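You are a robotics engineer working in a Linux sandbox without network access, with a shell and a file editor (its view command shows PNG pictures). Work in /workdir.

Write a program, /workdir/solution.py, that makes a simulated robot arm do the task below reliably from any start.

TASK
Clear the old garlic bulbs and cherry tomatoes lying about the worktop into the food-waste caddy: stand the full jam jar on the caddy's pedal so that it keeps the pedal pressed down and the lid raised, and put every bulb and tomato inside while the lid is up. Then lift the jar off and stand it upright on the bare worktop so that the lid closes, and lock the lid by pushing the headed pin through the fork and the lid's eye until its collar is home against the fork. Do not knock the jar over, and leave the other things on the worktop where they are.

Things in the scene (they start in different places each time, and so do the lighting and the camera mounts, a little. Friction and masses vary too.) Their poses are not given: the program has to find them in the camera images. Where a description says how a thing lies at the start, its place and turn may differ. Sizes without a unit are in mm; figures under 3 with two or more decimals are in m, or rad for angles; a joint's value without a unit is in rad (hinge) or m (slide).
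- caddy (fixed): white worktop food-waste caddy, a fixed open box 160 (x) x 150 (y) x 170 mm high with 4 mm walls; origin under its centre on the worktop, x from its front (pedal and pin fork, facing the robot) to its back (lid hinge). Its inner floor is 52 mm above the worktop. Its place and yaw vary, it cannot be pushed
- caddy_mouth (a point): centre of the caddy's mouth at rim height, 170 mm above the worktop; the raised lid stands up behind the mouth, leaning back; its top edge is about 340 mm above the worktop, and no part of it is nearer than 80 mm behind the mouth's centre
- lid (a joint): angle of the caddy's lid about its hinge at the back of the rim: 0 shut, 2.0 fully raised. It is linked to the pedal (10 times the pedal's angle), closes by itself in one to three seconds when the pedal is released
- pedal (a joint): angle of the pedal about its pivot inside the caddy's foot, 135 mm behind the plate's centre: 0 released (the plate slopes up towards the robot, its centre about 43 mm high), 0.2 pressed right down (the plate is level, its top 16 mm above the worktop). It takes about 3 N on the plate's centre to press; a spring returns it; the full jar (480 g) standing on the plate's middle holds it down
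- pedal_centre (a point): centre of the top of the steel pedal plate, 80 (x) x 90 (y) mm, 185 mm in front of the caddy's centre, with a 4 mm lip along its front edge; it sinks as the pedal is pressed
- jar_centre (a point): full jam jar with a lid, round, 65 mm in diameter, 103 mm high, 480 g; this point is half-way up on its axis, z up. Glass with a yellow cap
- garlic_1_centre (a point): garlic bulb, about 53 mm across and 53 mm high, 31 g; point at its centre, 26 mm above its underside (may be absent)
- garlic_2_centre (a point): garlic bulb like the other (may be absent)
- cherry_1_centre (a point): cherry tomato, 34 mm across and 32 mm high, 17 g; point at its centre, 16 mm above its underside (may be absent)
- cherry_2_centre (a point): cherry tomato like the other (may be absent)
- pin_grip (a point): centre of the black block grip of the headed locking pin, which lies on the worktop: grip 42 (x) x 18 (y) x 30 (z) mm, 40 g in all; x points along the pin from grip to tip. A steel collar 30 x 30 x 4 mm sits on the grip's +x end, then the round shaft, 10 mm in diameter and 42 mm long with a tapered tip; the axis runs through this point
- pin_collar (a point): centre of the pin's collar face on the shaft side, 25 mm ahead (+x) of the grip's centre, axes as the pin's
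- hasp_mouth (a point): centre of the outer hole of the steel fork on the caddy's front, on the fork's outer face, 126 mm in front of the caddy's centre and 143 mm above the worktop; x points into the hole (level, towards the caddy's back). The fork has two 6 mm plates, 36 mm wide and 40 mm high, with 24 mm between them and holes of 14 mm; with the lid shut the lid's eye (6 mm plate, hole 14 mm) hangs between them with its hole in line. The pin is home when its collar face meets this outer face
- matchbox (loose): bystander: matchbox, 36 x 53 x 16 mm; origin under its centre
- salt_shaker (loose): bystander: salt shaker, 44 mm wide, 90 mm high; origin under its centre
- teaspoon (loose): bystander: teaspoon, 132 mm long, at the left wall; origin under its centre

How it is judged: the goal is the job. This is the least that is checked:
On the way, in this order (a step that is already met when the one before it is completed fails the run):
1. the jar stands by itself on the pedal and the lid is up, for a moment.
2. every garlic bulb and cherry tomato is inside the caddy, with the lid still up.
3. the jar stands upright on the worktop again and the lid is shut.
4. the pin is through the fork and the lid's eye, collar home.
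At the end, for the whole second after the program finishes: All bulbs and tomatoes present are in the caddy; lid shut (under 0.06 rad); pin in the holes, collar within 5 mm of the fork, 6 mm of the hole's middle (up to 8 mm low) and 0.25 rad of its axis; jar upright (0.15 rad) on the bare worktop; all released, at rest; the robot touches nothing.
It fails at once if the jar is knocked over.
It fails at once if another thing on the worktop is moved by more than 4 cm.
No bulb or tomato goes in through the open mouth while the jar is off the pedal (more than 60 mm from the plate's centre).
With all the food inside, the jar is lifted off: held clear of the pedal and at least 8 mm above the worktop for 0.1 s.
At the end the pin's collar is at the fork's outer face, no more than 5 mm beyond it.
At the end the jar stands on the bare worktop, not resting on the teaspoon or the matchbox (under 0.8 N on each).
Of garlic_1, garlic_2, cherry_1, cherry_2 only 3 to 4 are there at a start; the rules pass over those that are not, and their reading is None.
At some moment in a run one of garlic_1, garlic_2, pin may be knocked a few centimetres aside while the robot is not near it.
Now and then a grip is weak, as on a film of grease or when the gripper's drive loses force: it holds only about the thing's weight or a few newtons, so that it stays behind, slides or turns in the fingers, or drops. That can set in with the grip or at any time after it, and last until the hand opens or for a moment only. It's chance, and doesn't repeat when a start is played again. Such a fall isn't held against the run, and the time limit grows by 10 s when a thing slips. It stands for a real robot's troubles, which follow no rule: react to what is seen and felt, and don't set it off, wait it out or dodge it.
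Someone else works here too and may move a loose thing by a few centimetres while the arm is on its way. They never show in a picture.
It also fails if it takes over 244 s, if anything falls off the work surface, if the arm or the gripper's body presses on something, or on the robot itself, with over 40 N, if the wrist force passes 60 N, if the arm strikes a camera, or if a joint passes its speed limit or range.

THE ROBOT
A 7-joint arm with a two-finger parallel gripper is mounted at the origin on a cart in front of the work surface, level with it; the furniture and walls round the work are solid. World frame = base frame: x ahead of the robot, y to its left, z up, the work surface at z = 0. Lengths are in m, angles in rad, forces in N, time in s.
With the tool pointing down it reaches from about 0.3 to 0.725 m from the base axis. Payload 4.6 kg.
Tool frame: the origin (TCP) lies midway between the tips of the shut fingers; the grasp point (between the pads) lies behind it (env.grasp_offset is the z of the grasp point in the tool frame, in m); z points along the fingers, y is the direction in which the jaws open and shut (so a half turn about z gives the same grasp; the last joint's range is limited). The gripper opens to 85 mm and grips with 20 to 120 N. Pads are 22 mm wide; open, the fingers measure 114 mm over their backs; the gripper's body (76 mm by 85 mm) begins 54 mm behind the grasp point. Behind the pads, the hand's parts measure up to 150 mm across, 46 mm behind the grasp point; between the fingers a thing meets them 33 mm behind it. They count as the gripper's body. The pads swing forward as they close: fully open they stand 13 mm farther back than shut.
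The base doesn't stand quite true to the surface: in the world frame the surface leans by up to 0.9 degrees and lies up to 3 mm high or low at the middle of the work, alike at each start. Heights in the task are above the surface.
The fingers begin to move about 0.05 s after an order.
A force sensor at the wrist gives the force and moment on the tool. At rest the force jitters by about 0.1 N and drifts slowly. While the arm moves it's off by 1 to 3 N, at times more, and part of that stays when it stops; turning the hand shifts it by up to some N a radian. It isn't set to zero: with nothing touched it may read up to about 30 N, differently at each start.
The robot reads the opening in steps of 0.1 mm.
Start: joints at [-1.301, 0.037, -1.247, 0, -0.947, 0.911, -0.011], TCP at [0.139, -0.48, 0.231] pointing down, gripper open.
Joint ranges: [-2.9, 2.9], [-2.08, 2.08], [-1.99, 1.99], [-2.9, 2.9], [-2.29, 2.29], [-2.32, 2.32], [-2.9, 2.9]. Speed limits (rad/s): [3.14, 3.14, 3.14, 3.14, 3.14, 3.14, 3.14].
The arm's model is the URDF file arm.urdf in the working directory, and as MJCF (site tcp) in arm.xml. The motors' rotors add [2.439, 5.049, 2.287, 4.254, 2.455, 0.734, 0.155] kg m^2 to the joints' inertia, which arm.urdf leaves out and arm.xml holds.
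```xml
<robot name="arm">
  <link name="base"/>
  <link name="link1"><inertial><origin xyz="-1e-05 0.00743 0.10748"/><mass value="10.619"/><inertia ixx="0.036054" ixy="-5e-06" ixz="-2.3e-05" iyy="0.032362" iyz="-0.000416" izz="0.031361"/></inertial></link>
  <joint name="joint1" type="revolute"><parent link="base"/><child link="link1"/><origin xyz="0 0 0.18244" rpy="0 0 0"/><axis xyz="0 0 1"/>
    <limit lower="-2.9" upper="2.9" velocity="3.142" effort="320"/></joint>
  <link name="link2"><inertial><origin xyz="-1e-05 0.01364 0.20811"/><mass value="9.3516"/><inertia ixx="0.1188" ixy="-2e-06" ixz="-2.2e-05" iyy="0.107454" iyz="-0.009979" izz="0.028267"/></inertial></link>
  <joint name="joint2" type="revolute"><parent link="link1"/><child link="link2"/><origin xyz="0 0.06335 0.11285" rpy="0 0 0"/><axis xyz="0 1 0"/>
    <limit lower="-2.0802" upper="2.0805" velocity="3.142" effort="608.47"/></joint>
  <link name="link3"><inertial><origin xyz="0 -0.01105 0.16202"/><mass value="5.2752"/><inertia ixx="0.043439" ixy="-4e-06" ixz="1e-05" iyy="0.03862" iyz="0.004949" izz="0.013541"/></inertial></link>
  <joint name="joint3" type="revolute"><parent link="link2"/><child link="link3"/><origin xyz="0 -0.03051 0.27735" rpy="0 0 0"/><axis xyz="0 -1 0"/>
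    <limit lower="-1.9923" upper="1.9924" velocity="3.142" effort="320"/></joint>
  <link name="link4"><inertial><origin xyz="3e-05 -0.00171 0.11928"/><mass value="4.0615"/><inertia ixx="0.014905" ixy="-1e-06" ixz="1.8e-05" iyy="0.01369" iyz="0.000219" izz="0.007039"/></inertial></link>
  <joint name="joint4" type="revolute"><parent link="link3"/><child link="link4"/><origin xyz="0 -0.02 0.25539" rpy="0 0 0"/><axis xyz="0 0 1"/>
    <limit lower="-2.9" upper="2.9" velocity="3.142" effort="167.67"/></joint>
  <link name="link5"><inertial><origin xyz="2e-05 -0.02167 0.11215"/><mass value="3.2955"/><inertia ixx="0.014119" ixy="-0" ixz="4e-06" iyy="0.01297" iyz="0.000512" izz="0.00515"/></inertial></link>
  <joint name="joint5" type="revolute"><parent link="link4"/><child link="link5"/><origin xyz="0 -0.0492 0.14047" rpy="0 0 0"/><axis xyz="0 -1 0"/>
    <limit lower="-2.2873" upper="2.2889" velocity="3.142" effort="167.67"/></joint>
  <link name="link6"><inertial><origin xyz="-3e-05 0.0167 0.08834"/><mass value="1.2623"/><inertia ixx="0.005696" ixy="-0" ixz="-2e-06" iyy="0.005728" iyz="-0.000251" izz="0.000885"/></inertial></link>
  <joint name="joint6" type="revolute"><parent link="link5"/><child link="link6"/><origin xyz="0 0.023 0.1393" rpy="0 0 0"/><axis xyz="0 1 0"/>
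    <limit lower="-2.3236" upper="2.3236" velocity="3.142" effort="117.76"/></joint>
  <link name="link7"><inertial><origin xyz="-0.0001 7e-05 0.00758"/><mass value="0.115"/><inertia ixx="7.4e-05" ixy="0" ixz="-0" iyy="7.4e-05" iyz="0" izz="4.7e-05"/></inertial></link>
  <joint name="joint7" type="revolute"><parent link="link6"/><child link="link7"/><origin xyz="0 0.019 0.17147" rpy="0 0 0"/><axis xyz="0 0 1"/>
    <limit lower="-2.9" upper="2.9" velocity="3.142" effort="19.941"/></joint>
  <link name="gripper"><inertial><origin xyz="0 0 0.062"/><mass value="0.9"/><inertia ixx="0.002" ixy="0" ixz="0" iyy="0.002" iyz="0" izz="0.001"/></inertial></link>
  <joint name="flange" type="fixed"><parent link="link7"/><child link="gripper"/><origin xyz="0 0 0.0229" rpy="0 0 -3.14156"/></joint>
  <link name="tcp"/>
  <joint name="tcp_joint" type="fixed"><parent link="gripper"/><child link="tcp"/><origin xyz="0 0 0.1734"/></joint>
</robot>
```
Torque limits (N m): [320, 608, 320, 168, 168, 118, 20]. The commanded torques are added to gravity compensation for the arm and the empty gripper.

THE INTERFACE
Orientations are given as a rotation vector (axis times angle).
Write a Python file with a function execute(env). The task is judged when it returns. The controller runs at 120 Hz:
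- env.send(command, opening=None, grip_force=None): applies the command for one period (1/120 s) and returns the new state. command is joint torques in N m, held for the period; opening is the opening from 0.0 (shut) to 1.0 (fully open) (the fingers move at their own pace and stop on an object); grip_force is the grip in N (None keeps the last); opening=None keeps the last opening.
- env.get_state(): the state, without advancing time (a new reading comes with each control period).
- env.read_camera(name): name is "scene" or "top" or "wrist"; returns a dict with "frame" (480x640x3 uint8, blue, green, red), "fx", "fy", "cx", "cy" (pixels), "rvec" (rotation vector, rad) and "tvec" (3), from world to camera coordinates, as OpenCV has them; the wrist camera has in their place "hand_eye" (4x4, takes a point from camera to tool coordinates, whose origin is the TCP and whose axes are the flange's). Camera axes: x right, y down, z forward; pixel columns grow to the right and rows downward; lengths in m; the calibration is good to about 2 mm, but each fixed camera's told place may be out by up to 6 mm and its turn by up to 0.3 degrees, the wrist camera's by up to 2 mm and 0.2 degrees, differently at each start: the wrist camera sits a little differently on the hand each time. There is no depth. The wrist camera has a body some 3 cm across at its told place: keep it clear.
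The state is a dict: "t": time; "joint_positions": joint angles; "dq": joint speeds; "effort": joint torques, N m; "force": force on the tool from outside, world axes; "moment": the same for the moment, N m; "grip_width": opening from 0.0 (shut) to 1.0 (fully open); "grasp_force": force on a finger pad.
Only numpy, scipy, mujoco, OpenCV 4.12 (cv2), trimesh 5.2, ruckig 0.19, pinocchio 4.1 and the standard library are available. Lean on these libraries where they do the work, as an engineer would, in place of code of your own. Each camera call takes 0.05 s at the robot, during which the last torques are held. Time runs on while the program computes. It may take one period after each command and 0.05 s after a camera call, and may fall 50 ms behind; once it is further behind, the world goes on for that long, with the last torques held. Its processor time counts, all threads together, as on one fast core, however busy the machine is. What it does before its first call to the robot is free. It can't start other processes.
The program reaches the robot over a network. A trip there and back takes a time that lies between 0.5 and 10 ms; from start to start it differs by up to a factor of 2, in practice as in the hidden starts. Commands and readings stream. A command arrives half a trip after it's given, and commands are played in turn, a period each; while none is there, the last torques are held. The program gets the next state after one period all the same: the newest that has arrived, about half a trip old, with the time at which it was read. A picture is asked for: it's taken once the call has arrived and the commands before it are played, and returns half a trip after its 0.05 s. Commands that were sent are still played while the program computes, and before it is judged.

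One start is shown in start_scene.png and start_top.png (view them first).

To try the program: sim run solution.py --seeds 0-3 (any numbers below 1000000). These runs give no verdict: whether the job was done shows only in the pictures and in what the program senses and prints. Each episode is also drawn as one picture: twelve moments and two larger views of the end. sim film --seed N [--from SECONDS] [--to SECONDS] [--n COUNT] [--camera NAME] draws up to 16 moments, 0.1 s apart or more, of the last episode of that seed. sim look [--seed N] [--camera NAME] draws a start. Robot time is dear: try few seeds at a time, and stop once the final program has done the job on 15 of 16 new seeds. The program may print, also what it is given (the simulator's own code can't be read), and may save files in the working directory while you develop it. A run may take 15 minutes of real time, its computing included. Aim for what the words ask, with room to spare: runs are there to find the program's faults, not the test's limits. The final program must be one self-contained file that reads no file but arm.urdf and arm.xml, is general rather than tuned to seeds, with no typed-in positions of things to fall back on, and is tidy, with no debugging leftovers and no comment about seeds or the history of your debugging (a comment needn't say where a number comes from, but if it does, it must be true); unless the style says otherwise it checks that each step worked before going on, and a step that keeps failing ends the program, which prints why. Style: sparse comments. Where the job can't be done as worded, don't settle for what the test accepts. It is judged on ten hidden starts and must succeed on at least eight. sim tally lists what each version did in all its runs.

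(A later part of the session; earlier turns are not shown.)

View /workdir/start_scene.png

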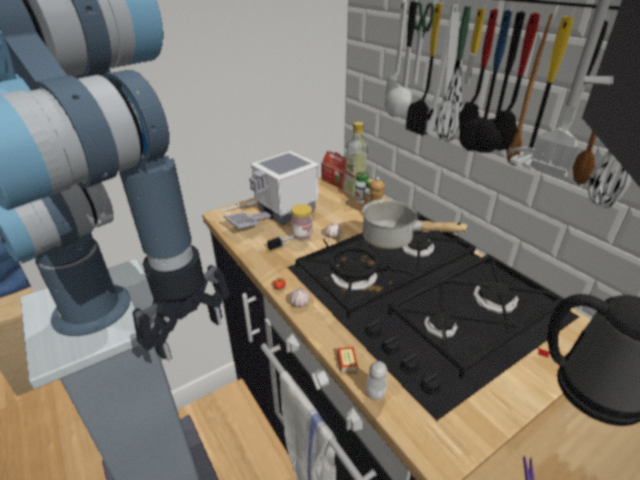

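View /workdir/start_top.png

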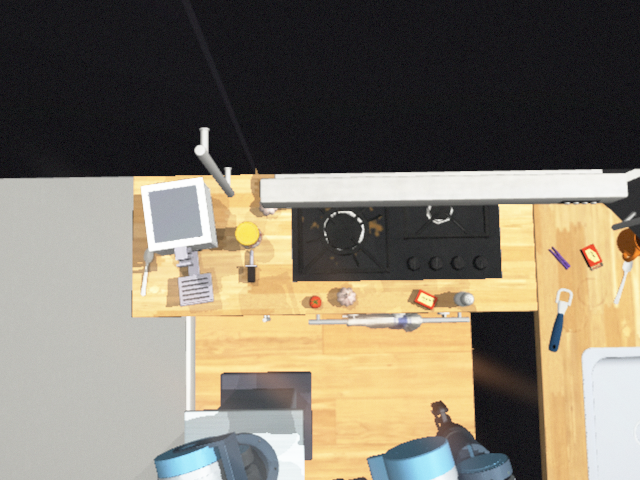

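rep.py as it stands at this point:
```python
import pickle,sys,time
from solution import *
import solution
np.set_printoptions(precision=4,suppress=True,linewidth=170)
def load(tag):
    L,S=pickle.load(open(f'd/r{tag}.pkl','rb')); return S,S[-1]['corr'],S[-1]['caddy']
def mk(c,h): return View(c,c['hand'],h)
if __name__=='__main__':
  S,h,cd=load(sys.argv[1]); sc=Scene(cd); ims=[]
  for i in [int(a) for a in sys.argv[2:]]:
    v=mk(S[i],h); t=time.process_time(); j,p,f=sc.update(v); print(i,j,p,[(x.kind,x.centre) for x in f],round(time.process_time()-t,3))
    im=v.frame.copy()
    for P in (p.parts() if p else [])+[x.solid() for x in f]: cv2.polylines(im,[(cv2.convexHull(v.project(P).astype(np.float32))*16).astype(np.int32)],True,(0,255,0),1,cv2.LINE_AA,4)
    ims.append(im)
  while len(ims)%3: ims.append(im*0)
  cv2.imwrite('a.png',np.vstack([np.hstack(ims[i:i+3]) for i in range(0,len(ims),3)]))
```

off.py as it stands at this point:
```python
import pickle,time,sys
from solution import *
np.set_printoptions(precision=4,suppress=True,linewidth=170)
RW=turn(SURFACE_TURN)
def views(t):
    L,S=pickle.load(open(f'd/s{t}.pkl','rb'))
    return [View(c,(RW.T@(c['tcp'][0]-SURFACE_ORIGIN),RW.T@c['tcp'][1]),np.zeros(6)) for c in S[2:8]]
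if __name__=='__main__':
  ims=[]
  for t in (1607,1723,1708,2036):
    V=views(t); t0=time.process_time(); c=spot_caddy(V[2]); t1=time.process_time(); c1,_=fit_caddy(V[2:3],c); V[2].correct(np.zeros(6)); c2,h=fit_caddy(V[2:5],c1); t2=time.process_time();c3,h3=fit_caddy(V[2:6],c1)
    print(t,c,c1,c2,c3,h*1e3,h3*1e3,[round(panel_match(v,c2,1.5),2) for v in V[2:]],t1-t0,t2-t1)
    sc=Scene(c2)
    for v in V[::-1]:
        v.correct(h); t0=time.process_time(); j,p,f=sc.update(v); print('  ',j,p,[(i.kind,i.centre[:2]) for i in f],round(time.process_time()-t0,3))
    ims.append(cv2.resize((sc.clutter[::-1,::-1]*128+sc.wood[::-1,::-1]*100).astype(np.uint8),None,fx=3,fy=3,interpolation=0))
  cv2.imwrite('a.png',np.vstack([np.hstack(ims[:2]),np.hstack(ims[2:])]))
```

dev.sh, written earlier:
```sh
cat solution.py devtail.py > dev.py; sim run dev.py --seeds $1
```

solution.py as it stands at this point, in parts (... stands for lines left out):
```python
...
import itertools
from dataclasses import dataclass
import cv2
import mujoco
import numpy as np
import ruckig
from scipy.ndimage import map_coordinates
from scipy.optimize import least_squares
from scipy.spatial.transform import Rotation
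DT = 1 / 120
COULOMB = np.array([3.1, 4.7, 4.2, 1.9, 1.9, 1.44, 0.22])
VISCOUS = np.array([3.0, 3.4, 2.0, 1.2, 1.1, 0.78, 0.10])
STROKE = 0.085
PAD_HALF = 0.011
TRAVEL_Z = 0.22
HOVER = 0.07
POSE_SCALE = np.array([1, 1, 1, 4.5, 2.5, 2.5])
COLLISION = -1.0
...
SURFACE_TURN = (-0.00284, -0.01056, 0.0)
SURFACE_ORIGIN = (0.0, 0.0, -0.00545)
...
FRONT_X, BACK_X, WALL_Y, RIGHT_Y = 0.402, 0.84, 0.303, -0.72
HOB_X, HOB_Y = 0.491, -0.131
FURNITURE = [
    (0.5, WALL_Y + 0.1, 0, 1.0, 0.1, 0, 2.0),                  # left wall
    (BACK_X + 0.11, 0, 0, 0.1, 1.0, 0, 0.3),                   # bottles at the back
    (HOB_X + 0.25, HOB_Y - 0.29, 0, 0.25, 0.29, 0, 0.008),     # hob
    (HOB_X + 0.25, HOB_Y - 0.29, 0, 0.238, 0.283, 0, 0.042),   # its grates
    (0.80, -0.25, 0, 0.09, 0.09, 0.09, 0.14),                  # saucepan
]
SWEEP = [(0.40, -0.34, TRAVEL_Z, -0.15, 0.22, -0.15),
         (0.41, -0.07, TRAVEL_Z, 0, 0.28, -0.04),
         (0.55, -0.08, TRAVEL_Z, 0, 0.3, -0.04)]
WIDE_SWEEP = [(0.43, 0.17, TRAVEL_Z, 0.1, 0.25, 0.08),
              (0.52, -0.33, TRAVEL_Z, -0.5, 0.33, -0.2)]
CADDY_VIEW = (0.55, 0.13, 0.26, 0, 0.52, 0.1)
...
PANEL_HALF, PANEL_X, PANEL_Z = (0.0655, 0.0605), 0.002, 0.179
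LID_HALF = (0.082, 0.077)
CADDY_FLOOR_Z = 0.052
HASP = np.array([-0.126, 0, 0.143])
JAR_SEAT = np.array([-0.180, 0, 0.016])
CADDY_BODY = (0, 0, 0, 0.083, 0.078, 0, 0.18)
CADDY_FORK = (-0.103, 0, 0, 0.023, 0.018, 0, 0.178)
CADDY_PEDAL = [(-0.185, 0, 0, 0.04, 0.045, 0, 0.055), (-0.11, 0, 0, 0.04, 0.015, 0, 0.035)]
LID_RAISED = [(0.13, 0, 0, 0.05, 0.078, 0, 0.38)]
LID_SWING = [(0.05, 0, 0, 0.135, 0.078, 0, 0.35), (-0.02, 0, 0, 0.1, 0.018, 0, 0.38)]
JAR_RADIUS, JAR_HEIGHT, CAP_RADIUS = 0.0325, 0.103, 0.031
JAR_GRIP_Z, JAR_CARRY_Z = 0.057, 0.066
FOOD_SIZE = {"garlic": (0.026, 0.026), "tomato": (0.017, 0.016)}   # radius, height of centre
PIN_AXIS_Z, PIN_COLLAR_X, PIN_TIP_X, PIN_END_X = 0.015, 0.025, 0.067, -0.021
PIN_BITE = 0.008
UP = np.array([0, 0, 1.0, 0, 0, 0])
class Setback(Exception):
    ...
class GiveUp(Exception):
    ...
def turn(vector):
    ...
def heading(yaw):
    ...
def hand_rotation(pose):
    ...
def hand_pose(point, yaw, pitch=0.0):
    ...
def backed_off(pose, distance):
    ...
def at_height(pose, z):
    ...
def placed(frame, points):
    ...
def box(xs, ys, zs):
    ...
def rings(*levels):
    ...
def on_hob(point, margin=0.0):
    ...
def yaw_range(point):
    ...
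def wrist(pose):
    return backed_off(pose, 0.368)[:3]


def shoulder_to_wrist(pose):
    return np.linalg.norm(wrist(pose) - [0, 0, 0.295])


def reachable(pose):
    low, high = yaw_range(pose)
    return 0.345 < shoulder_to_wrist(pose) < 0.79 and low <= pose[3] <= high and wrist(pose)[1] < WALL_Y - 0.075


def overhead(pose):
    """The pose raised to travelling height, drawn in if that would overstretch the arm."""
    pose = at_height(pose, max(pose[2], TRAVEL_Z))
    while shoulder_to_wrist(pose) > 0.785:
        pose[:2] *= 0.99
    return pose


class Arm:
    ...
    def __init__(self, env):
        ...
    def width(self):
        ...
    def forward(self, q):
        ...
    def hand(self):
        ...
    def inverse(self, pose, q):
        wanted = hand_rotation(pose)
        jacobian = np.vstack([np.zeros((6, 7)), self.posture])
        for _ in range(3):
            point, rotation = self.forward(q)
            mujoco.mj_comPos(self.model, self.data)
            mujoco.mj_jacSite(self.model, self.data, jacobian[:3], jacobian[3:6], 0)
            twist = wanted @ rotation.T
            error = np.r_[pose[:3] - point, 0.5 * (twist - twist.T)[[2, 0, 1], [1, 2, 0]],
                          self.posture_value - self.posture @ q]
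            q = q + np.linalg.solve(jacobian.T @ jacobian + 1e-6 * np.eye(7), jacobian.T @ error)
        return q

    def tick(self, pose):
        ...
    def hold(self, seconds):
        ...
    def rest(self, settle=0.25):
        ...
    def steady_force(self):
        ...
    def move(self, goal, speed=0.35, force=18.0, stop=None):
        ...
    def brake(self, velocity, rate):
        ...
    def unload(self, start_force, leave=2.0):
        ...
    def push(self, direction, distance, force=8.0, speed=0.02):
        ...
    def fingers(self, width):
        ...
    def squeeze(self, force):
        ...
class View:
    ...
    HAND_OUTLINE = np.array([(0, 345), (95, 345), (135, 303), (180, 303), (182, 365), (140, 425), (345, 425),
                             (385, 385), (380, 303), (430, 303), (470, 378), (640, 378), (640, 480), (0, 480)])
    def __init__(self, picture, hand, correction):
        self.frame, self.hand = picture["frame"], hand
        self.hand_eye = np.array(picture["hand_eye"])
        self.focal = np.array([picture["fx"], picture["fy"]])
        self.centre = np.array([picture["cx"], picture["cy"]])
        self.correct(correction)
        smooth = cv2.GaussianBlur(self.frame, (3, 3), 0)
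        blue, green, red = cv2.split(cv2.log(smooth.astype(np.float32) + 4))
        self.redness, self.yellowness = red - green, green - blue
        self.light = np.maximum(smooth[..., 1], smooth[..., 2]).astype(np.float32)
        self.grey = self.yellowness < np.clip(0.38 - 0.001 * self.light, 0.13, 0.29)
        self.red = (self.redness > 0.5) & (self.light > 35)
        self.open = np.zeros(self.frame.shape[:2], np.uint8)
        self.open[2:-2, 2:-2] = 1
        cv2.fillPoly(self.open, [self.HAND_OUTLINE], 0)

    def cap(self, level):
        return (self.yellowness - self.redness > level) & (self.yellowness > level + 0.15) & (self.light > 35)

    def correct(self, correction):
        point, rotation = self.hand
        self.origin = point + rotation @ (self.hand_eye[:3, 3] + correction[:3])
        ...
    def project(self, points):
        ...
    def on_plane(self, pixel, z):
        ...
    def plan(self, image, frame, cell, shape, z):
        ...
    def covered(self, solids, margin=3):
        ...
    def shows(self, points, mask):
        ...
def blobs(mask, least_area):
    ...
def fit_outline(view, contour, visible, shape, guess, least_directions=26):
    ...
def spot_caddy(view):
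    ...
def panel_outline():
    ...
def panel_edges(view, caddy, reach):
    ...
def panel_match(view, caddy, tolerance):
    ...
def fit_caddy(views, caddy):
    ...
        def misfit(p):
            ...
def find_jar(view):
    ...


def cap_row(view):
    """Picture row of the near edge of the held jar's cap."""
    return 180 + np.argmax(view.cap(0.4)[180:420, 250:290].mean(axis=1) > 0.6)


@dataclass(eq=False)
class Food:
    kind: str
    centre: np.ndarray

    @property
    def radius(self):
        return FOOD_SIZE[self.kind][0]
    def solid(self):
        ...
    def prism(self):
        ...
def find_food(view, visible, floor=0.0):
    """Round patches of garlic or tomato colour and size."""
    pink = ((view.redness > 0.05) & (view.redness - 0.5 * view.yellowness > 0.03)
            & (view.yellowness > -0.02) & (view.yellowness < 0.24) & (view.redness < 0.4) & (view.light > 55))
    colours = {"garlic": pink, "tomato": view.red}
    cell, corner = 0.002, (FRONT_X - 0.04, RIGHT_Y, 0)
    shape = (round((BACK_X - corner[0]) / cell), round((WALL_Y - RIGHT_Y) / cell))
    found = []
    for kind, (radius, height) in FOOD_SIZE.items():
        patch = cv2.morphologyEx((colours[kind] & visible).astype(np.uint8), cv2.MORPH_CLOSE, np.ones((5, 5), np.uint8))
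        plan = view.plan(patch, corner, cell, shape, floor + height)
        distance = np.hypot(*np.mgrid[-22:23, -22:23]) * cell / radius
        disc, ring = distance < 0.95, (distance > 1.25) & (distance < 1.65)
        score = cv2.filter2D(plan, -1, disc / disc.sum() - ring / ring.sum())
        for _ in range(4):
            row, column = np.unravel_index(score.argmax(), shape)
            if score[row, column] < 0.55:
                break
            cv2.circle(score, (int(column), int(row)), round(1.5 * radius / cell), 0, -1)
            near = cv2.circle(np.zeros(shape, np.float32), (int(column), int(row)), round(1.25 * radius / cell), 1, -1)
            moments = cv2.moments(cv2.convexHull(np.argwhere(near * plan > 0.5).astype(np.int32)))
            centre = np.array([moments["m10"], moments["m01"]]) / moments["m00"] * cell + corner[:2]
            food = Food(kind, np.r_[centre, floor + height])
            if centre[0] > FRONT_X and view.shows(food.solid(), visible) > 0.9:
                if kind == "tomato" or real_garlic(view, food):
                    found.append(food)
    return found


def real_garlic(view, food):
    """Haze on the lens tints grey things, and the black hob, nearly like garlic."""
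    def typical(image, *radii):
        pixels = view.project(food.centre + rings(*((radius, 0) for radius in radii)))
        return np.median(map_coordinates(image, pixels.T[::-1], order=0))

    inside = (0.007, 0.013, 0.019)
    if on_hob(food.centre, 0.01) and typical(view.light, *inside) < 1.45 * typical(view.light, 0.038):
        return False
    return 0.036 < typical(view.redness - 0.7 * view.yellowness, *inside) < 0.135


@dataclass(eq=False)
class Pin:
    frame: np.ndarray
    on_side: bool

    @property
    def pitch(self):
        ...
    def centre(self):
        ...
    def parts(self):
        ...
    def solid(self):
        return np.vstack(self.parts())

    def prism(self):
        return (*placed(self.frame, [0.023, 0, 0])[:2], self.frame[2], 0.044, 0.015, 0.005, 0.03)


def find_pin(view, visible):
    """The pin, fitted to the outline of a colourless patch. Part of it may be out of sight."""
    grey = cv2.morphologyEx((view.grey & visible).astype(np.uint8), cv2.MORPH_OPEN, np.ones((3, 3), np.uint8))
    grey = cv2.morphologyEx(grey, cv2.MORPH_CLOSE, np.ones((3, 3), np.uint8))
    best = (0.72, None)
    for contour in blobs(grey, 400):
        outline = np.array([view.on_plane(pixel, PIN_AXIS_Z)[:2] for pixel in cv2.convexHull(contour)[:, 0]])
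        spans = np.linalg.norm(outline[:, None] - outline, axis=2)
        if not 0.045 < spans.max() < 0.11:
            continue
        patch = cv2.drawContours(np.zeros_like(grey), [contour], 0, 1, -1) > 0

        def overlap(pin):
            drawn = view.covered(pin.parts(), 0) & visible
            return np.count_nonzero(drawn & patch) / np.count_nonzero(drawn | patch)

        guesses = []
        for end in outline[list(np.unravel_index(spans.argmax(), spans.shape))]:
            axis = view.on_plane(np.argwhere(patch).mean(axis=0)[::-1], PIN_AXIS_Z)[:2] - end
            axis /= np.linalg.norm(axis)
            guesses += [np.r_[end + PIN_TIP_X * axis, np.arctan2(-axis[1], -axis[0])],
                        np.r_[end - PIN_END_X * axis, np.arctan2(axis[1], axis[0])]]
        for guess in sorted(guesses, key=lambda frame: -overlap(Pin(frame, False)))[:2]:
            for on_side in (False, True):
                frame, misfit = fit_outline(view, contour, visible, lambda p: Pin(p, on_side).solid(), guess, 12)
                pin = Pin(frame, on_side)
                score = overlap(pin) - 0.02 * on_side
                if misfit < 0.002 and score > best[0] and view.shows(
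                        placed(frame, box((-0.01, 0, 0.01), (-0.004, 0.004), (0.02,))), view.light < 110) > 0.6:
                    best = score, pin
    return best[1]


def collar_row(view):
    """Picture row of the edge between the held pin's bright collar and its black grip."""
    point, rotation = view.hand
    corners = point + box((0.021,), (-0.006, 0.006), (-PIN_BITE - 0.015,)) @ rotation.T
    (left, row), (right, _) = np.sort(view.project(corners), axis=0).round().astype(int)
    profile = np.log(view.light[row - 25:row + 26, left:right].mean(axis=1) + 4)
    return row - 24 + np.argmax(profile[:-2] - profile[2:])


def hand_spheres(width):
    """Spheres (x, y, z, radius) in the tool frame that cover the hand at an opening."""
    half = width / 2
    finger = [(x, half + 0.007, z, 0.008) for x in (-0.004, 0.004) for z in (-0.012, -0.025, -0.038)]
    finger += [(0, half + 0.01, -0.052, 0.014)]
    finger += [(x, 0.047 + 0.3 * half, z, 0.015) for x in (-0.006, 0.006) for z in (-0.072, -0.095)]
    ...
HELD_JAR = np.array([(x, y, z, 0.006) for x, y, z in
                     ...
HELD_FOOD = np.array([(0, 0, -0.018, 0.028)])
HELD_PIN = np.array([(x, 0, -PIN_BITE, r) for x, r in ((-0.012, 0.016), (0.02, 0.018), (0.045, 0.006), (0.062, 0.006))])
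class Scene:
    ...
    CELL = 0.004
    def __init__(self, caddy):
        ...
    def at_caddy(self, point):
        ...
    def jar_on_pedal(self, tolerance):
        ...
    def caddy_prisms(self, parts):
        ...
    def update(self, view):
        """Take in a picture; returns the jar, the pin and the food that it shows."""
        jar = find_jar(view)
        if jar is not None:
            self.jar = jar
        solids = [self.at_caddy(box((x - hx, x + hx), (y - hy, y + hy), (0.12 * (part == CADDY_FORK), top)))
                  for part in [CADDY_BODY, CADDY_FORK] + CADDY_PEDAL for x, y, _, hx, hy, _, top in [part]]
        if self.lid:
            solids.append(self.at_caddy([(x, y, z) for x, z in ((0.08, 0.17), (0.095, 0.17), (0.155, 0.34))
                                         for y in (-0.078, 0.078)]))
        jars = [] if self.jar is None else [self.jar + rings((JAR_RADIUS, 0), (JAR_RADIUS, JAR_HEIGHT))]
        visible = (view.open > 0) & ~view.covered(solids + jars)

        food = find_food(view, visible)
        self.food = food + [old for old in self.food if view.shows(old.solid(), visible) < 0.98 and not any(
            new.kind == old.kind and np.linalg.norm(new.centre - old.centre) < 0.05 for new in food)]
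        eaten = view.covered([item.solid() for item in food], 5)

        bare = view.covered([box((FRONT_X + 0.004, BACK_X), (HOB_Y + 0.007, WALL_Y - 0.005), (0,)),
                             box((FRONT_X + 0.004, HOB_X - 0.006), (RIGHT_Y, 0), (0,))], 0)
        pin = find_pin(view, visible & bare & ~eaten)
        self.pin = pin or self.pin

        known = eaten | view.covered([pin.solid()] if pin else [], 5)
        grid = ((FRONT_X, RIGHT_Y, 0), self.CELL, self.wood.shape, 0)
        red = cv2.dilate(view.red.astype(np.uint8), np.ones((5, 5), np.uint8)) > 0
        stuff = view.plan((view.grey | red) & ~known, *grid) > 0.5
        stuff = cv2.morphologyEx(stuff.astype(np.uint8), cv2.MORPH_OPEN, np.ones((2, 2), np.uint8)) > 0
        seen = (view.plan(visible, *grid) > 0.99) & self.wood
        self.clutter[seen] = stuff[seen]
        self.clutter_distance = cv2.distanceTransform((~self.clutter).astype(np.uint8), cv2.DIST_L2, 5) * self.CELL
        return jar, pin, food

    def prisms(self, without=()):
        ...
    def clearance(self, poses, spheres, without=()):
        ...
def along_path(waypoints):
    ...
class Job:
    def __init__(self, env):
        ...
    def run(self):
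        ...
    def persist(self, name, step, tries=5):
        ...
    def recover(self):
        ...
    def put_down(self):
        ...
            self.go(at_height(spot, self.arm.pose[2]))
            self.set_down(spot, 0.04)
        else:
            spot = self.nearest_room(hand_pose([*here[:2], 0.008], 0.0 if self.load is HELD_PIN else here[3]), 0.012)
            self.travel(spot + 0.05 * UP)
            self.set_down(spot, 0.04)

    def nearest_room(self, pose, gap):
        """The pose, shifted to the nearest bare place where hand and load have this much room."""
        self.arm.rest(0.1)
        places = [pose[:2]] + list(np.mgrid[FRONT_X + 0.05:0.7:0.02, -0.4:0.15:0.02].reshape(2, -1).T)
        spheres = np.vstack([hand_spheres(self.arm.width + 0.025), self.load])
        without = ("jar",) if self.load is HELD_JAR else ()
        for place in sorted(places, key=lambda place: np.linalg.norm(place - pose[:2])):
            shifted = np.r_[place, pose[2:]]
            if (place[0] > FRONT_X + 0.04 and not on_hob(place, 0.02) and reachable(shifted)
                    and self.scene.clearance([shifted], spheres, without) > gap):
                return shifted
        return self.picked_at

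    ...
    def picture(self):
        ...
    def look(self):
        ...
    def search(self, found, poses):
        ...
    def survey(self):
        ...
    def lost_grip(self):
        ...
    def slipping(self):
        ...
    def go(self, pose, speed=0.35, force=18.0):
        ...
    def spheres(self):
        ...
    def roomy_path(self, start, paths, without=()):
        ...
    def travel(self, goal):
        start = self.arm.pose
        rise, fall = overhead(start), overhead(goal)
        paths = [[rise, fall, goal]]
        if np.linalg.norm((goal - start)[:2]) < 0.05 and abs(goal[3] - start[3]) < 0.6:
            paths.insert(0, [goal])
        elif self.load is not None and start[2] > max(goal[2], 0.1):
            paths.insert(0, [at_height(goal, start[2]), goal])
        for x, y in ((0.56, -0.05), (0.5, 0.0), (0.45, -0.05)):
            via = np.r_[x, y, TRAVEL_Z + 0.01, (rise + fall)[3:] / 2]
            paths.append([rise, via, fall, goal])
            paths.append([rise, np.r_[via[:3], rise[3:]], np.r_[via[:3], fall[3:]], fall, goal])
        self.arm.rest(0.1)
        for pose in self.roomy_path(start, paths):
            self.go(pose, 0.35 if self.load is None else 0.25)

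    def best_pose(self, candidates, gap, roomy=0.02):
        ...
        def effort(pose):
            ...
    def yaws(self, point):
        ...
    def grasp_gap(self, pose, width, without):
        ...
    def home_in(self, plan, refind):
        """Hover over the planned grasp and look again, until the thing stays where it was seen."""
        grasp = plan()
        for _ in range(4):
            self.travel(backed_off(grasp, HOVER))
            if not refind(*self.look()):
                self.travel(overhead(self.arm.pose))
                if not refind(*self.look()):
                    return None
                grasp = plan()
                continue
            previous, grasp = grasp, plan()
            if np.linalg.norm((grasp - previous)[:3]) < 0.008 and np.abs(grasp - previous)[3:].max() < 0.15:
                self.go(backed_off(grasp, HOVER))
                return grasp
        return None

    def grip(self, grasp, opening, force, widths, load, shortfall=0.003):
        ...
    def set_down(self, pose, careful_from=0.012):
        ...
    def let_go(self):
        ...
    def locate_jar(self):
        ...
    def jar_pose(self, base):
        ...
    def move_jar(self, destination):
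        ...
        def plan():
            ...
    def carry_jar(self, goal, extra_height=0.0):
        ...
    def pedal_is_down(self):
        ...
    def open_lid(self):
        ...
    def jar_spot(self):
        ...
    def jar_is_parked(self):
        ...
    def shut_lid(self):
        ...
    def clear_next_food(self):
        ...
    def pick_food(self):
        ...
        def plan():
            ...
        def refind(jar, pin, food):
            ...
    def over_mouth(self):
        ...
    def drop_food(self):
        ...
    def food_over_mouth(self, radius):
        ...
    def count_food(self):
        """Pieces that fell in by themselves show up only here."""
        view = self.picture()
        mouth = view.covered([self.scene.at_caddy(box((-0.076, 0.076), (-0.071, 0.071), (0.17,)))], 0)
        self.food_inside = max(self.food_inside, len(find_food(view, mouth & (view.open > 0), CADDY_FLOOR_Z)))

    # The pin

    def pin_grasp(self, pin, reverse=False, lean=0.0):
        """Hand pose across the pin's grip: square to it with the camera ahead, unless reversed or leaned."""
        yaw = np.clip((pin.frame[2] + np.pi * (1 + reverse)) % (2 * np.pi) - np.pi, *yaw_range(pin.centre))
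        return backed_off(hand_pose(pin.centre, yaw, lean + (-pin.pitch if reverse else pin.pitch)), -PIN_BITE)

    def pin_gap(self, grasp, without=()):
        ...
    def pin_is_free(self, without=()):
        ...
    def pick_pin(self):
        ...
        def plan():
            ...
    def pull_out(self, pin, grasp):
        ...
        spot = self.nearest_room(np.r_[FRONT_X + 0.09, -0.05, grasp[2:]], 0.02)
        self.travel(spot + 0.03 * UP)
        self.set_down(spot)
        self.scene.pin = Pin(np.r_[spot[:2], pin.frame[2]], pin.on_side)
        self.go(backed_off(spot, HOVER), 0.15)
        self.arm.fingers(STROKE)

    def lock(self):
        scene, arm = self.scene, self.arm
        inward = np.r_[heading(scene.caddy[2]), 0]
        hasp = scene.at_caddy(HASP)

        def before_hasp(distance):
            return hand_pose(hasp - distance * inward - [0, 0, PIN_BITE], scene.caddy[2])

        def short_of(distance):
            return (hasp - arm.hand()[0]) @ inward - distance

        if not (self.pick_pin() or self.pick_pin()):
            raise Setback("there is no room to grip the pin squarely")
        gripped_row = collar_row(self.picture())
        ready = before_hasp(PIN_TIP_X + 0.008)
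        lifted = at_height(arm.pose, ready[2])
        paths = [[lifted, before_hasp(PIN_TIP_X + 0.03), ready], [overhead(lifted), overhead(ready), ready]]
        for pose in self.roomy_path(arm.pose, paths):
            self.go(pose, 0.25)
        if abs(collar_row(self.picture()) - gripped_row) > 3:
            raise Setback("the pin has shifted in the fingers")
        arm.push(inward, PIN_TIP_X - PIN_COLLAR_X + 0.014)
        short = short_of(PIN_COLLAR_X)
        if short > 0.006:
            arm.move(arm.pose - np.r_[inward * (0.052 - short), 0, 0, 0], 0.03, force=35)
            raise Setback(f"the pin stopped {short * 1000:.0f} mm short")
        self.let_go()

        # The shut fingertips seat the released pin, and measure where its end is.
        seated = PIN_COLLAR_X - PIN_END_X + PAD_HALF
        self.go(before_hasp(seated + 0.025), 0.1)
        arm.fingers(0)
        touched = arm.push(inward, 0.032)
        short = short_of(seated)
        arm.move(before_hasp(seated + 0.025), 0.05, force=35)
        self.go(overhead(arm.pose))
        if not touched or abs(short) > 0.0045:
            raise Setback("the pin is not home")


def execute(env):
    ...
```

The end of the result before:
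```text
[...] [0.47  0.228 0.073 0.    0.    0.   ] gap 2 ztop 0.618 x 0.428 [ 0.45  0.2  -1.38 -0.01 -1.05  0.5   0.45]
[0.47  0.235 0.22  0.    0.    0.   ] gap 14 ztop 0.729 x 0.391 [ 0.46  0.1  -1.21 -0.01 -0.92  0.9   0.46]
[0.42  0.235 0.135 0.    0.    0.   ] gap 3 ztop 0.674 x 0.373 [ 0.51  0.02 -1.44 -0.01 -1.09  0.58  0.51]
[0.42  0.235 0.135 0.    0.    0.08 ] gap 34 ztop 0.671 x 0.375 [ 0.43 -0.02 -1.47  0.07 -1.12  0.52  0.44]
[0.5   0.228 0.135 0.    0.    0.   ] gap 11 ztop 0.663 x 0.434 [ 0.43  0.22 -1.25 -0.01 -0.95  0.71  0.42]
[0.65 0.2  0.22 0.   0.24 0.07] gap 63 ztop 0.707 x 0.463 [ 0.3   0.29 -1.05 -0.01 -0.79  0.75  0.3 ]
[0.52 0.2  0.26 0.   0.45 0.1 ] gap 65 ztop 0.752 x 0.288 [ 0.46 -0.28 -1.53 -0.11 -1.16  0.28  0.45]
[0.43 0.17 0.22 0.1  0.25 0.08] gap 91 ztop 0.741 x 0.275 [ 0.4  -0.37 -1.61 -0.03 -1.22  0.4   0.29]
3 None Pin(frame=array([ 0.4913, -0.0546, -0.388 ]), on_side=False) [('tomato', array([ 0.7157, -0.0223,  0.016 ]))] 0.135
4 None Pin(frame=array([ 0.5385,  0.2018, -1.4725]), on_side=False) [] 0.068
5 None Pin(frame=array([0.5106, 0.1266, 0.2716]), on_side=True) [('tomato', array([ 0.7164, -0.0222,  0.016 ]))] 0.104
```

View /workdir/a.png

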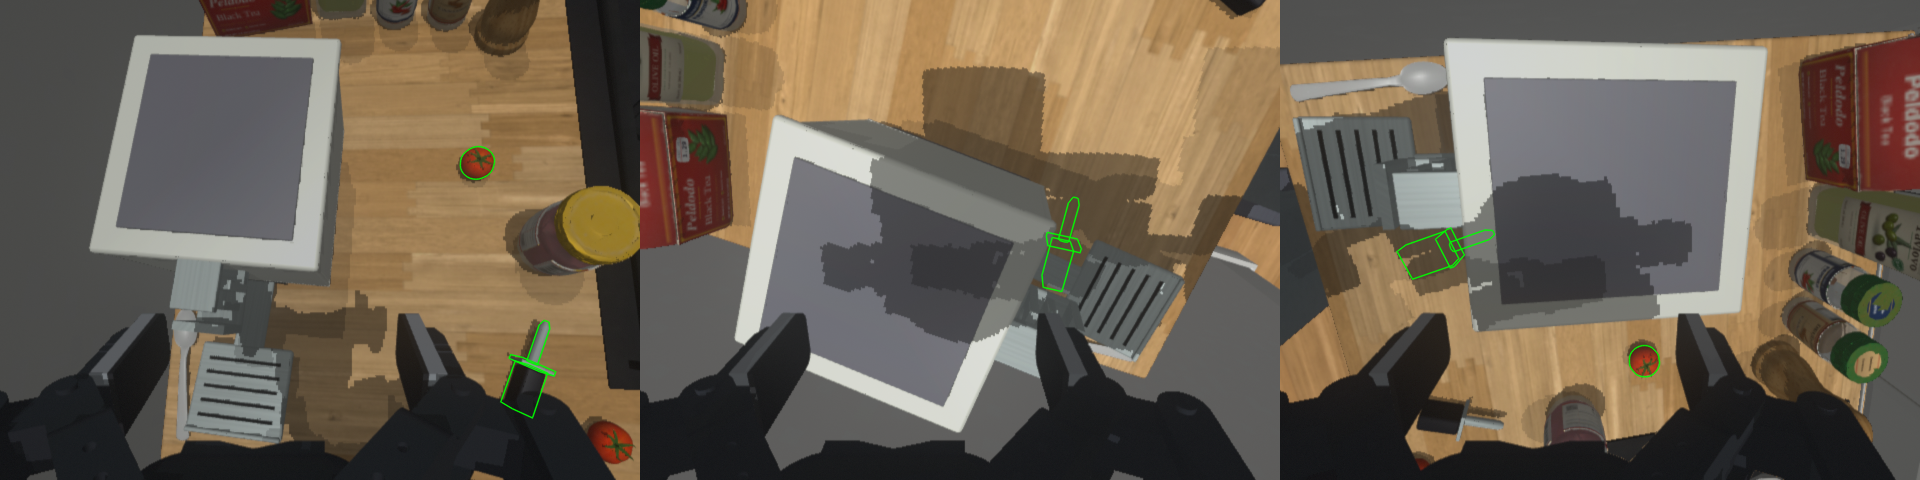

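```bash
cd /workdir; python - <<'E'
s=open('solution.py').read()
def R(a,b):
    global s
    assert s.count(a)==1,(a,s.count(a)); s=s.replace(a,b)
def B(a,b,new):
    global s
    i=s.index(a); j=s.index(b,i) if b else len(s); s=s[:i]+new+s[j:]
B("def reachable","def overhead",'''def wall_tuck(pose):
    """From 0 to 1: how far the elbow folds to keep the wrist's housing off the left wall."""
    near = np.clip((wrist(pose)[1] - WALL_Y + 0.2) / 0.13, 0, 1)
    return near * near * (3 - 2 * near)


def reachable(pose):
    low, high = yaw_range(pose)
    return (0.345 + 0.095 * wall_tuck(pose) < shoulder_to_wrist(pose) < 0.79
            and low <= pose[3] <= high and wrist(pose)[1] < WALL_Y - 0.063)


''')
R("        wanted = hand_rotation(pose)\n","        wanted, posture = hand_rotation(pose), self.posture_value - 0.7 * wall_tuck(pose)\n")
R("self.posture_value - self.posture @ q]","posture - self.posture @ q]")
R("        self.grey = self.yellowness < np.clip(0.38 - 0.001 * self.light, 0.13, 0.29)\n","")
R("    def cap(self, level):","""    def grey(self, level):
        return self.yellowness < np.clip(0.38 - 0.001 * self.light, 0.13, level)

    def typical(self, image, points):
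        return np.median(map_coordinates(image, self.project(points).T[::-1], order=0))

    def cap(self, level):""")
R("(view.grey | red)","(view.grey(0.17) | red)")
B("    def typical(image, *radii):","@dataclass(eq=False)\nclass Pin",'''    inside, around = food.centre + rings((0.007, 0), (0.013, 0), (0.019, 0)), food.centre + rings((0.038, 0))
    if on_hob(food.centre, 0.01) and view.typical(view.light, inside) < 1.45 * view.typical(view.light, around):
        return False
    return 0.036 < view.typical(view.redness - 0.7 * view.yellowness, inside) < 0.135


''')
B("def find_pin","def collar_row",'''def find_pin(view, visible):
    """The pin, fitted to the outline of a colourless patch. Part of it may be out of sight."""
    kernel = np.ones((3, 3), np.uint8)
    best = (0.72, None)
    for level in (0.2, 0.29):
        grey = cv2.morphologyEx((view.grey(level) & visible).astype(np.uint8), cv2.MORPH_OPEN, kernel)
        for contour in blobs(cv2.morphologyEx(grey, cv2.MORPH_CLOSE, kernel), 400):
            for score, pin in pin_fits(view, contour, visible):
                grip = placed(pin.frame, box((-0.01, 0, 0.01), (-0.004, 0.004), (0.02,)))
                shaft = placed(pin.frame, box((0.04, 0.047, 0.054), (-0.002, 0, 0.002), (0.018,)))
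                if score > best[0] and view.typical(view.light, shaft) > 1.35 * view.typical(view.light, grip):
                    best = score, pin
        if best[0] > 0.82:
            break
    return best[1]


def pin_fits(view, contour, visible):
    """Pins that match a contour, each with the share by which the two overlap."""
    outline = np.array([view.on_plane(pixel, PIN_AXIS_Z)[:2] for pixel in cv2.convexHull(contour)[:, 0]])
    spans = np.linalg.norm(outline[:, None] - outline, axis=2)
    if not 0.045 < spans.max() < 0.11:
        return
    patch = cv2.drawContours(np.zeros_like(view.open), [contour], 0, 1, -1) > 0
    middle = view.on_plane(np.argwhere(patch).mean(axis=0)[::-1], PIN_AXIS_Z)[:2]

    def overlap(pin):
        drawn = view.covered(pin.parts(), 0) & visible
        return np.count_nonzero(drawn & patch) / np.count_nonzero(drawn | patch)

    guesses = []
    for end in outline[list(np.unravel_index(spans.argmax(), spans.shape))]:
        axis = (middle - end) / np.linalg.norm(middle - end)
        guesses += [np.r_[end + PIN_TIP_X * axis, np.arctan2(-axis[1], -axis[0])],
                    np.r_[end - PIN_END_X * axis, np.arctan2(axis[1], axis[0])]]
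    for guess in sorted(guesses, key=lambda frame: -overlap(Pin(frame, False)))[:2]:
        for on_side in (False, True):
            frame, misfit = fit_outline(view, contour, visible, lambda p: Pin(p, on_side).solid(), guess, 12)
            if misfit < 0.002:
                yield overlap(Pin(frame, on_side)) - 0.02 * on_side, Pin(frame, on_side)


''')
R('''        for _ in range(4):
            self.travel(backed_off(grasp, HOVER))''','''        for looks in range(4):
            self.travel(backed_off(grasp, HOVER))''')
R('''            if np.linalg.norm((grasp - previous)[:3]) < 0.008 and np.abs(grasp - previous)[3:].max() < 0.15:
                self.go(backed_off(grasp, HOVER))
                return grasp
''','''            shift = np.linalg.norm((backed_off(grasp, 0.012) - backed_off(previous, 0.012))[:2])
            if shift < 0.008 and (looks > 0 or np.abs(grasp - previous)[3:].max() < 0.25):
                self.travel(backed_off(grasp, HOVER))
                return grasp
''')
R('''            paths.insert(0, [goal])
''','''            paths.insert(0, [goal])
''')
B("    def nearest_room","    # Looking",'''    def nearest_room(self, pose, gap, extra=()):
        """The pose, shifted to the nearest bare place where hand and load (and extra poses) have this much room."""
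        self.arm.rest(0.1)
        places = [pose[:2]] + list(np.mgrid[FRONT_X + 0.05:0.7:0.02, -0.4:0.15:0.02].reshape(2, -1).T)
        hand = hand_spheres(self.arm.width + 0.025)
        without = ("jar",) if self.load is HELD_JAR else ()
        for place in sorted(places, key=lambda place: np.linalg.norm(place - pose[:2])):
            poses = np.array([pose, *extra]) + np.r_[place - pose[:2], 0, 0, 0, 0]
            if (place[0] > FRONT_X + 0.04 and not on_hob(place, 0.02) and all(map(reachable, poses))
                    and self.scene.clearance(poses[:1], self.load, without) > gap
                    and self.scene.clearance(poses, hand, without) > gap):
                return poses[0]
        return self.picked_at

''')
B("    def pin_grasp(self, pin","    def lock(self):",'''    def pin_grasps(self):
        """(pose, openings) to choose from. The first is square with the camera ahead, as locking needs it."""
        pin = self.scene.pin

        def yaw(offset):
            return np.clip((pin.frame[2] + offset + np.pi) % (2 * np.pi) - np.pi, *yaw_range(pin.centre))

        openings = (0.056, 0.046) if pin.on_side else (0.056, 0.046, 0.034)
        grasps = [(backed_off(hand_pose(pin.centre, yaw(offset), lean + np.cos(offset) * pin.pitch), -PIN_BITE), openings)
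                  for offset in (0, np.pi) for lean in (0, 0.2, 0.4, -0.2)]
        if not pin.on_side:
            # End to end, over the shaft: this needs no room beside the pin.
            grasps += [(hand_pose(placed(pin.frame, [0.002, 0, 0.02]), yaw(offset)), (0.06,))
                       for offset in (np.pi / 2, -np.pi / 2)]
        return grasps

    def pin_gap(self, grasp, openings, without=()):
        """Room at the grasp, and the opening that gives it."""
        gaps = {width: self.grasp_gap(grasp, width, (self.scene.pin,) + without) for width in openings}
        width = max(gaps, key=lambda width: min(gaps[width], 0.005))
        return gaps[width], width

    def pin_is_free(self, without=()):
        scene = self.scene
        grasp, openings = self.pin_grasps()[0]
        lift = np.linspace(grasp + 0.06 * UP, grasp + 0.13 * UP, 3)
        blocked = any(np.abs(grasp - old)[:2].max() < 0.005 and abs(grasp[3] - old[3]) < 0.2 for old in self.blocked_grasps)
        return (reachable(grasp) and not blocked and self.pin_gap(grasp, openings, without)[0] > -0.0005
                and scene.clearance(lift, HELD_PIN, (scene.pin,) + without) > 0.002)

    def pick_pin(self):
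        """Grip the pin. False if there was no room to grip it squarely and it was only moved into the open."""
        scene = self.scene

        def gap(grasp):
            return self.pin_gap(*next(choice for choice in self.pin_grasps() if np.allclose(choice[0], grasp)))

        def plan():
            grasps = [grasp for grasp, _ in self.pin_grasps()]
            return grasps[0] if self.pin_is_free() else self.best_pose(grasps, lambda grasp: 5 * gap(grasp)[0], 0.025)

        if scene.pin is None and not self.search(lambda jar, pin, food: pin, SWEEP[1:] + SWEEP[:1] + WIDE_SWEEP):
            raise Setback("the pin is not seen anywhere")
        if not self.pin_is_free() and self.pin_is_free(("jar",)):
            self.move_jar(self.jar_spot)
        grasp = self.home_in(plan, lambda jar, pin, food: pin)
        if grasp is None:
            scene.pin = None
            raise Setback("the pin is not where it was")
        pin, free, opening, square = scene.pin, self.pin_is_free(), gap(grasp)[1], self.pin_grasps()[0][0]
        scene.pin = None
        self.grip(grasp, opening, 60, (0.011, 0.033 if free else 0.05), HELD_PIN)
        if not free:
            self.pull_out(pin, grasp, square)
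        return free

    def pull_out(self, pin, grasp, square):
        """Draw the gripped pin clear and lay it where the square grasp has room."""
        scene = self.scene
        self.go(grasp + 0.004 * UP, 0.03)
        shifts = [np.r_[0.025 * heading(angle), 0, 0, 0, 0] for angle in np.arange(8) * np.pi / 4]
        shift = max(shifts, key=lambda shift: scene.clearance([square + shift, square + shift + 0.06 * UP], HELD_PIN))
        self.go(self.arm.pose + shift, 0.04, force=10)
        spot = grasp + self.nearest_room(square, 0.015, [grasp]) - square
        self.travel(spot + 0.02 * UP)
        self.set_down(spot)
        scene.pin = Pin(pin.frame + np.r_[(spot - grasp)[:2], 0], pin.on_side)
        self.go(backed_off(spot, HOVER), 0.15)
        self.arm.fingers(STROKE)

''')
R('''                return poses[0]
        return self.picked_at
''','''                return poses[0]
        raise Setback("there is no bare place to put it")
''')
open('solution.py','w').write(s)
E
python rep.py 15953 3 4 5 1 2;python rep.py 16875 34 35 36; python rep.py 17234 21 22 31 33 34; python off.py | grep -c Pin;  python - <<'E'
from rep import *
class E:
    def get_state(s): return dict(force=np.zeros(3),joint_positions=np.array([-1.301, 0.037, -1.247, 0, -0.947, 0.911, -0.011]))
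a=Arm(E()); q=a.q;P=a.pose
for g in [(.47,.21,.073,0,0,0),(.47,.228,.073,0,0,0),(.47,.235,.22,0,0,0),(.42,.235,.135,0,0,0),(.41,.17,.135,0,0,0),(.41,.17,.007,0,0,0),(.5,.228,.135,0,0,0),(.67,.2,.22,0,.24,.07),(.49,.22,.26,0,.45,.1),(.43,.17,.22,.1,.25,.08),(.66,.163,.245,1.5,.15,.03)]:
    g=np.array(g)
    for u in np.linspace(0,1,40): q=a.inverse(P+(g-P)*u,q)
    P=g; a.forward(q); d=a.data; ax=d.xmat[5].reshape(3,3)[:,1]
    print(g, reachable(g),'gap %.0f'%((WALL_Y-(d.xpos[5][1]+.13*ax[1]+.053*np.sqrt(1-ax[1]**2)))*1e3), 'ztop %.3f x %.3f'%(d.xpos[5][2]+.055,d.xpos[5][0]), q.round(2))
E
sh dev.sh 9,13; tail -14 d/r16875.txt
```

```text
3 None Pin(frame=array([ 0.4913, -0.0546, -0.388 ]), on_side=False) [('tomato', array([ 0.7157, -0.0223,  0.016 ]))] 0.277
4 None None [] 0.101
5 None Pin(frame=array([0.5106, 0.1266, 0.2716]), on_side=True) [('tomato', array([ 0.7164, -0.0222,  0.016 ]))] 0.189
1 None Pin(frame=array([ 0.4905, -0.0535, -0.3732]), on_side=False) [('garlic', array([ 0.4529, -0.2806,  0.026 ])), ('tomato', array([ 0.4479, -0.1241,  0.016 ]))] 0.349
2 [ 0.6281 -0.0889 -0.001 ] Pin(frame=array([ 0.4906, -0.0545, -0.3657]), on_side=False) [('tomato', array([ 0.7145, -0.0223,  0.016 ])), ('tomato', array([ 0.4481, -0.1252,  0.016 ]))] 0.211
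34 None Pin(frame=array([ 0.4396,  0.0343, -0.1859]), on_side=False) [] 0.142
35 None Pin(frame=array([ 0.4396,  0.0354, -0.2083]), on_side=False) [] 0.073
36 None Pin(frame=array([ 0.4394,  0.034 , -0.1824]), on_side=False) [] 0.145
21 None Pin(frame=array([ 0.4802, -0.0388,  0.0694]), on_side=False) [] 0.188
22 None Pin(frame=array([ 0.4804, -0.0383,  0.0619]), on_side=False) [] 0.182
31 None Pin(frame=array([ 0.4802, -0.0381,  0.0603]), on_side=False) [] 0.112
33 None Pin(frame=array([ 0.4498,  0.0401, -0.002 ]), on_side=False) [] 0.434
34 None Pin(frame=array([ 0.4498,  0.0402, -0.0032]), on_side=False) [] 0.112
12
[0.47  0.21  0.073 0.    0.    0.   ] True gap 34 ztop 0.587 x 0.391 [ 0.42  0.04 -1.64 -0.01 -0.6   0.85  0.42]
[0.47  0.228 0.073 0.    0.    0.   ] True gap 20 ztop 0.582 x 0.390 [ 0.45  0.06 -1.63 -0.01 -0.54  0.9   0.45]
[0.47  0.235 0.22  0.    0.    0.   ] True gap 25 ztop 0.682 x 0.369 [ 0.46 -0.02 -1.46 -0.01 -0.41  1.29  0.46]
[0.42  0.235 0.135 0.    0.    0.   ] True gap 22 ztop 0.634 x 0.338 [ 0.51 -0.13 -1.69 -0.01 -0.58  1.    0.51]
[0.41  0.17  0.135 0.    0.    0.   ] True gap 67 ztop 0.660 x 0.338 [ 0.39 -0.18 -1.67 -0.01 -0.9   0.75  0.39]
[0.41  0.17  0.007 0.    0.    0.   ] True gap 52 ztop 0.558 x 0.375 [ 0.39 -0.02 -1.77 -0.01 -0.98  0.4   0.39]
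[0.5   0.228 0.135 0.    0.    0.   ] True gap 24 ztop 0.621 x 0.404 [ 0.42  0.09 -1.5  -0.01 -0.44  1.1   0.42]
[0.67 0.2  0.22 0.   0.24 0.07] True gap 66 ztop 0.675 x 0.468 [ 0.29  0.29 -1.14 -0.01 -0.46  1.    0.29]
[0.49 0.22 0.26 0.   0.45 0.1 ] True gap 64 ztop 0.723 x 0.242 [ 0.55 -0.46 -1.74 -0.15 -0.84  0.58  0.54]
[0.43 0.17 0.22 0.1  0.25 0.08] True gap 95 ztop 0.732 x 0.266 [ 0.4  -0.41 -1.66 -0.03 -1.12  0.5   0.29]
[0.66  0.163 0.245 1.5   0.15  0.03 ] True gap 85 ztop 0.703 x 0.485 [ 0.24  0.37 -0.97 -0.01 -0.51  1.13 -1.26]
seed 9: ran (142.93 s, 2.2 s of it while the program computed)
  peaks (forces smoothed over 0.04 s; joint_speed as a share of its limit): {'wrist_N': 23.48, 'joint_speed': 0.52}; upsets: ['jam_jar was moved 22 mm at 13.0 s', 'pin knocked at 35.2 s']
  printed:
    112.4 s, locking the lid: there is no bare place to put it
    Done: the food is in the caddy and the lid is locked.
    tag 16875
seed 13: ran (130.34 s, 1.75 s of it while the program computed)
  peaks (forces smoothed over 0.04 s; joint_speed as a share of its limit): {'wrist_N': 18.73, 'joint_speed': 0.64}; upsets: ['jam_jar was moved 32 mm at 4.0 s', 'garlic_1 knocked at 43.4 s']
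  printed:
    Done: the food is in the caddy and the lid is locked.
    tag 15953
seed 9 drawn, picture: /workdir/pics/film_26_9.png
seed 13 drawn, picture: /workdir/pics/film_26_13.png
2 run
100.3 SET [ 0.552  -0.061   0.057  -0.8023  0.     -0.    ] dz 0.5
101.4 pic 30 jar [ 0.5521 -0.0611  0.0005] pin None []
104.6 panel 31 1.0
104.9 pic 32 jar [ 0.5511 -0.06    0.0024] pin None []
107.9 pic 33 jar None pin (array([ 0.4405,  0.0362, -0.2201]), False) []
111.2 GRIP [0.4424 0.0358 0.02   1.3507 0.     0.    ] w 43.6
119.7 SET [ 0.452 -0.1    0.008  0.     0.     0.   ] dz 12.6
122.2 pic 34 jar [ 0.5511 -0.0612  0.0021] pin (array([ 0.4492, -0.0996, -1.5366]), False) []
125.3 pic 35 jar None pin (array([ 0.4496, -0.099 , -1.5414]), False) []
128.5 GRIP [ 0.4496 -0.099   0.007  -1.5414  0.     -0.    ] w 16.8
128.8 collar 36 296
132.5 collar 37 296
135.8 PUSH True along 50.6 side -0.3 up -0.8
139.6 PUSH True along 22.4 side -0.1 up 0.6
```

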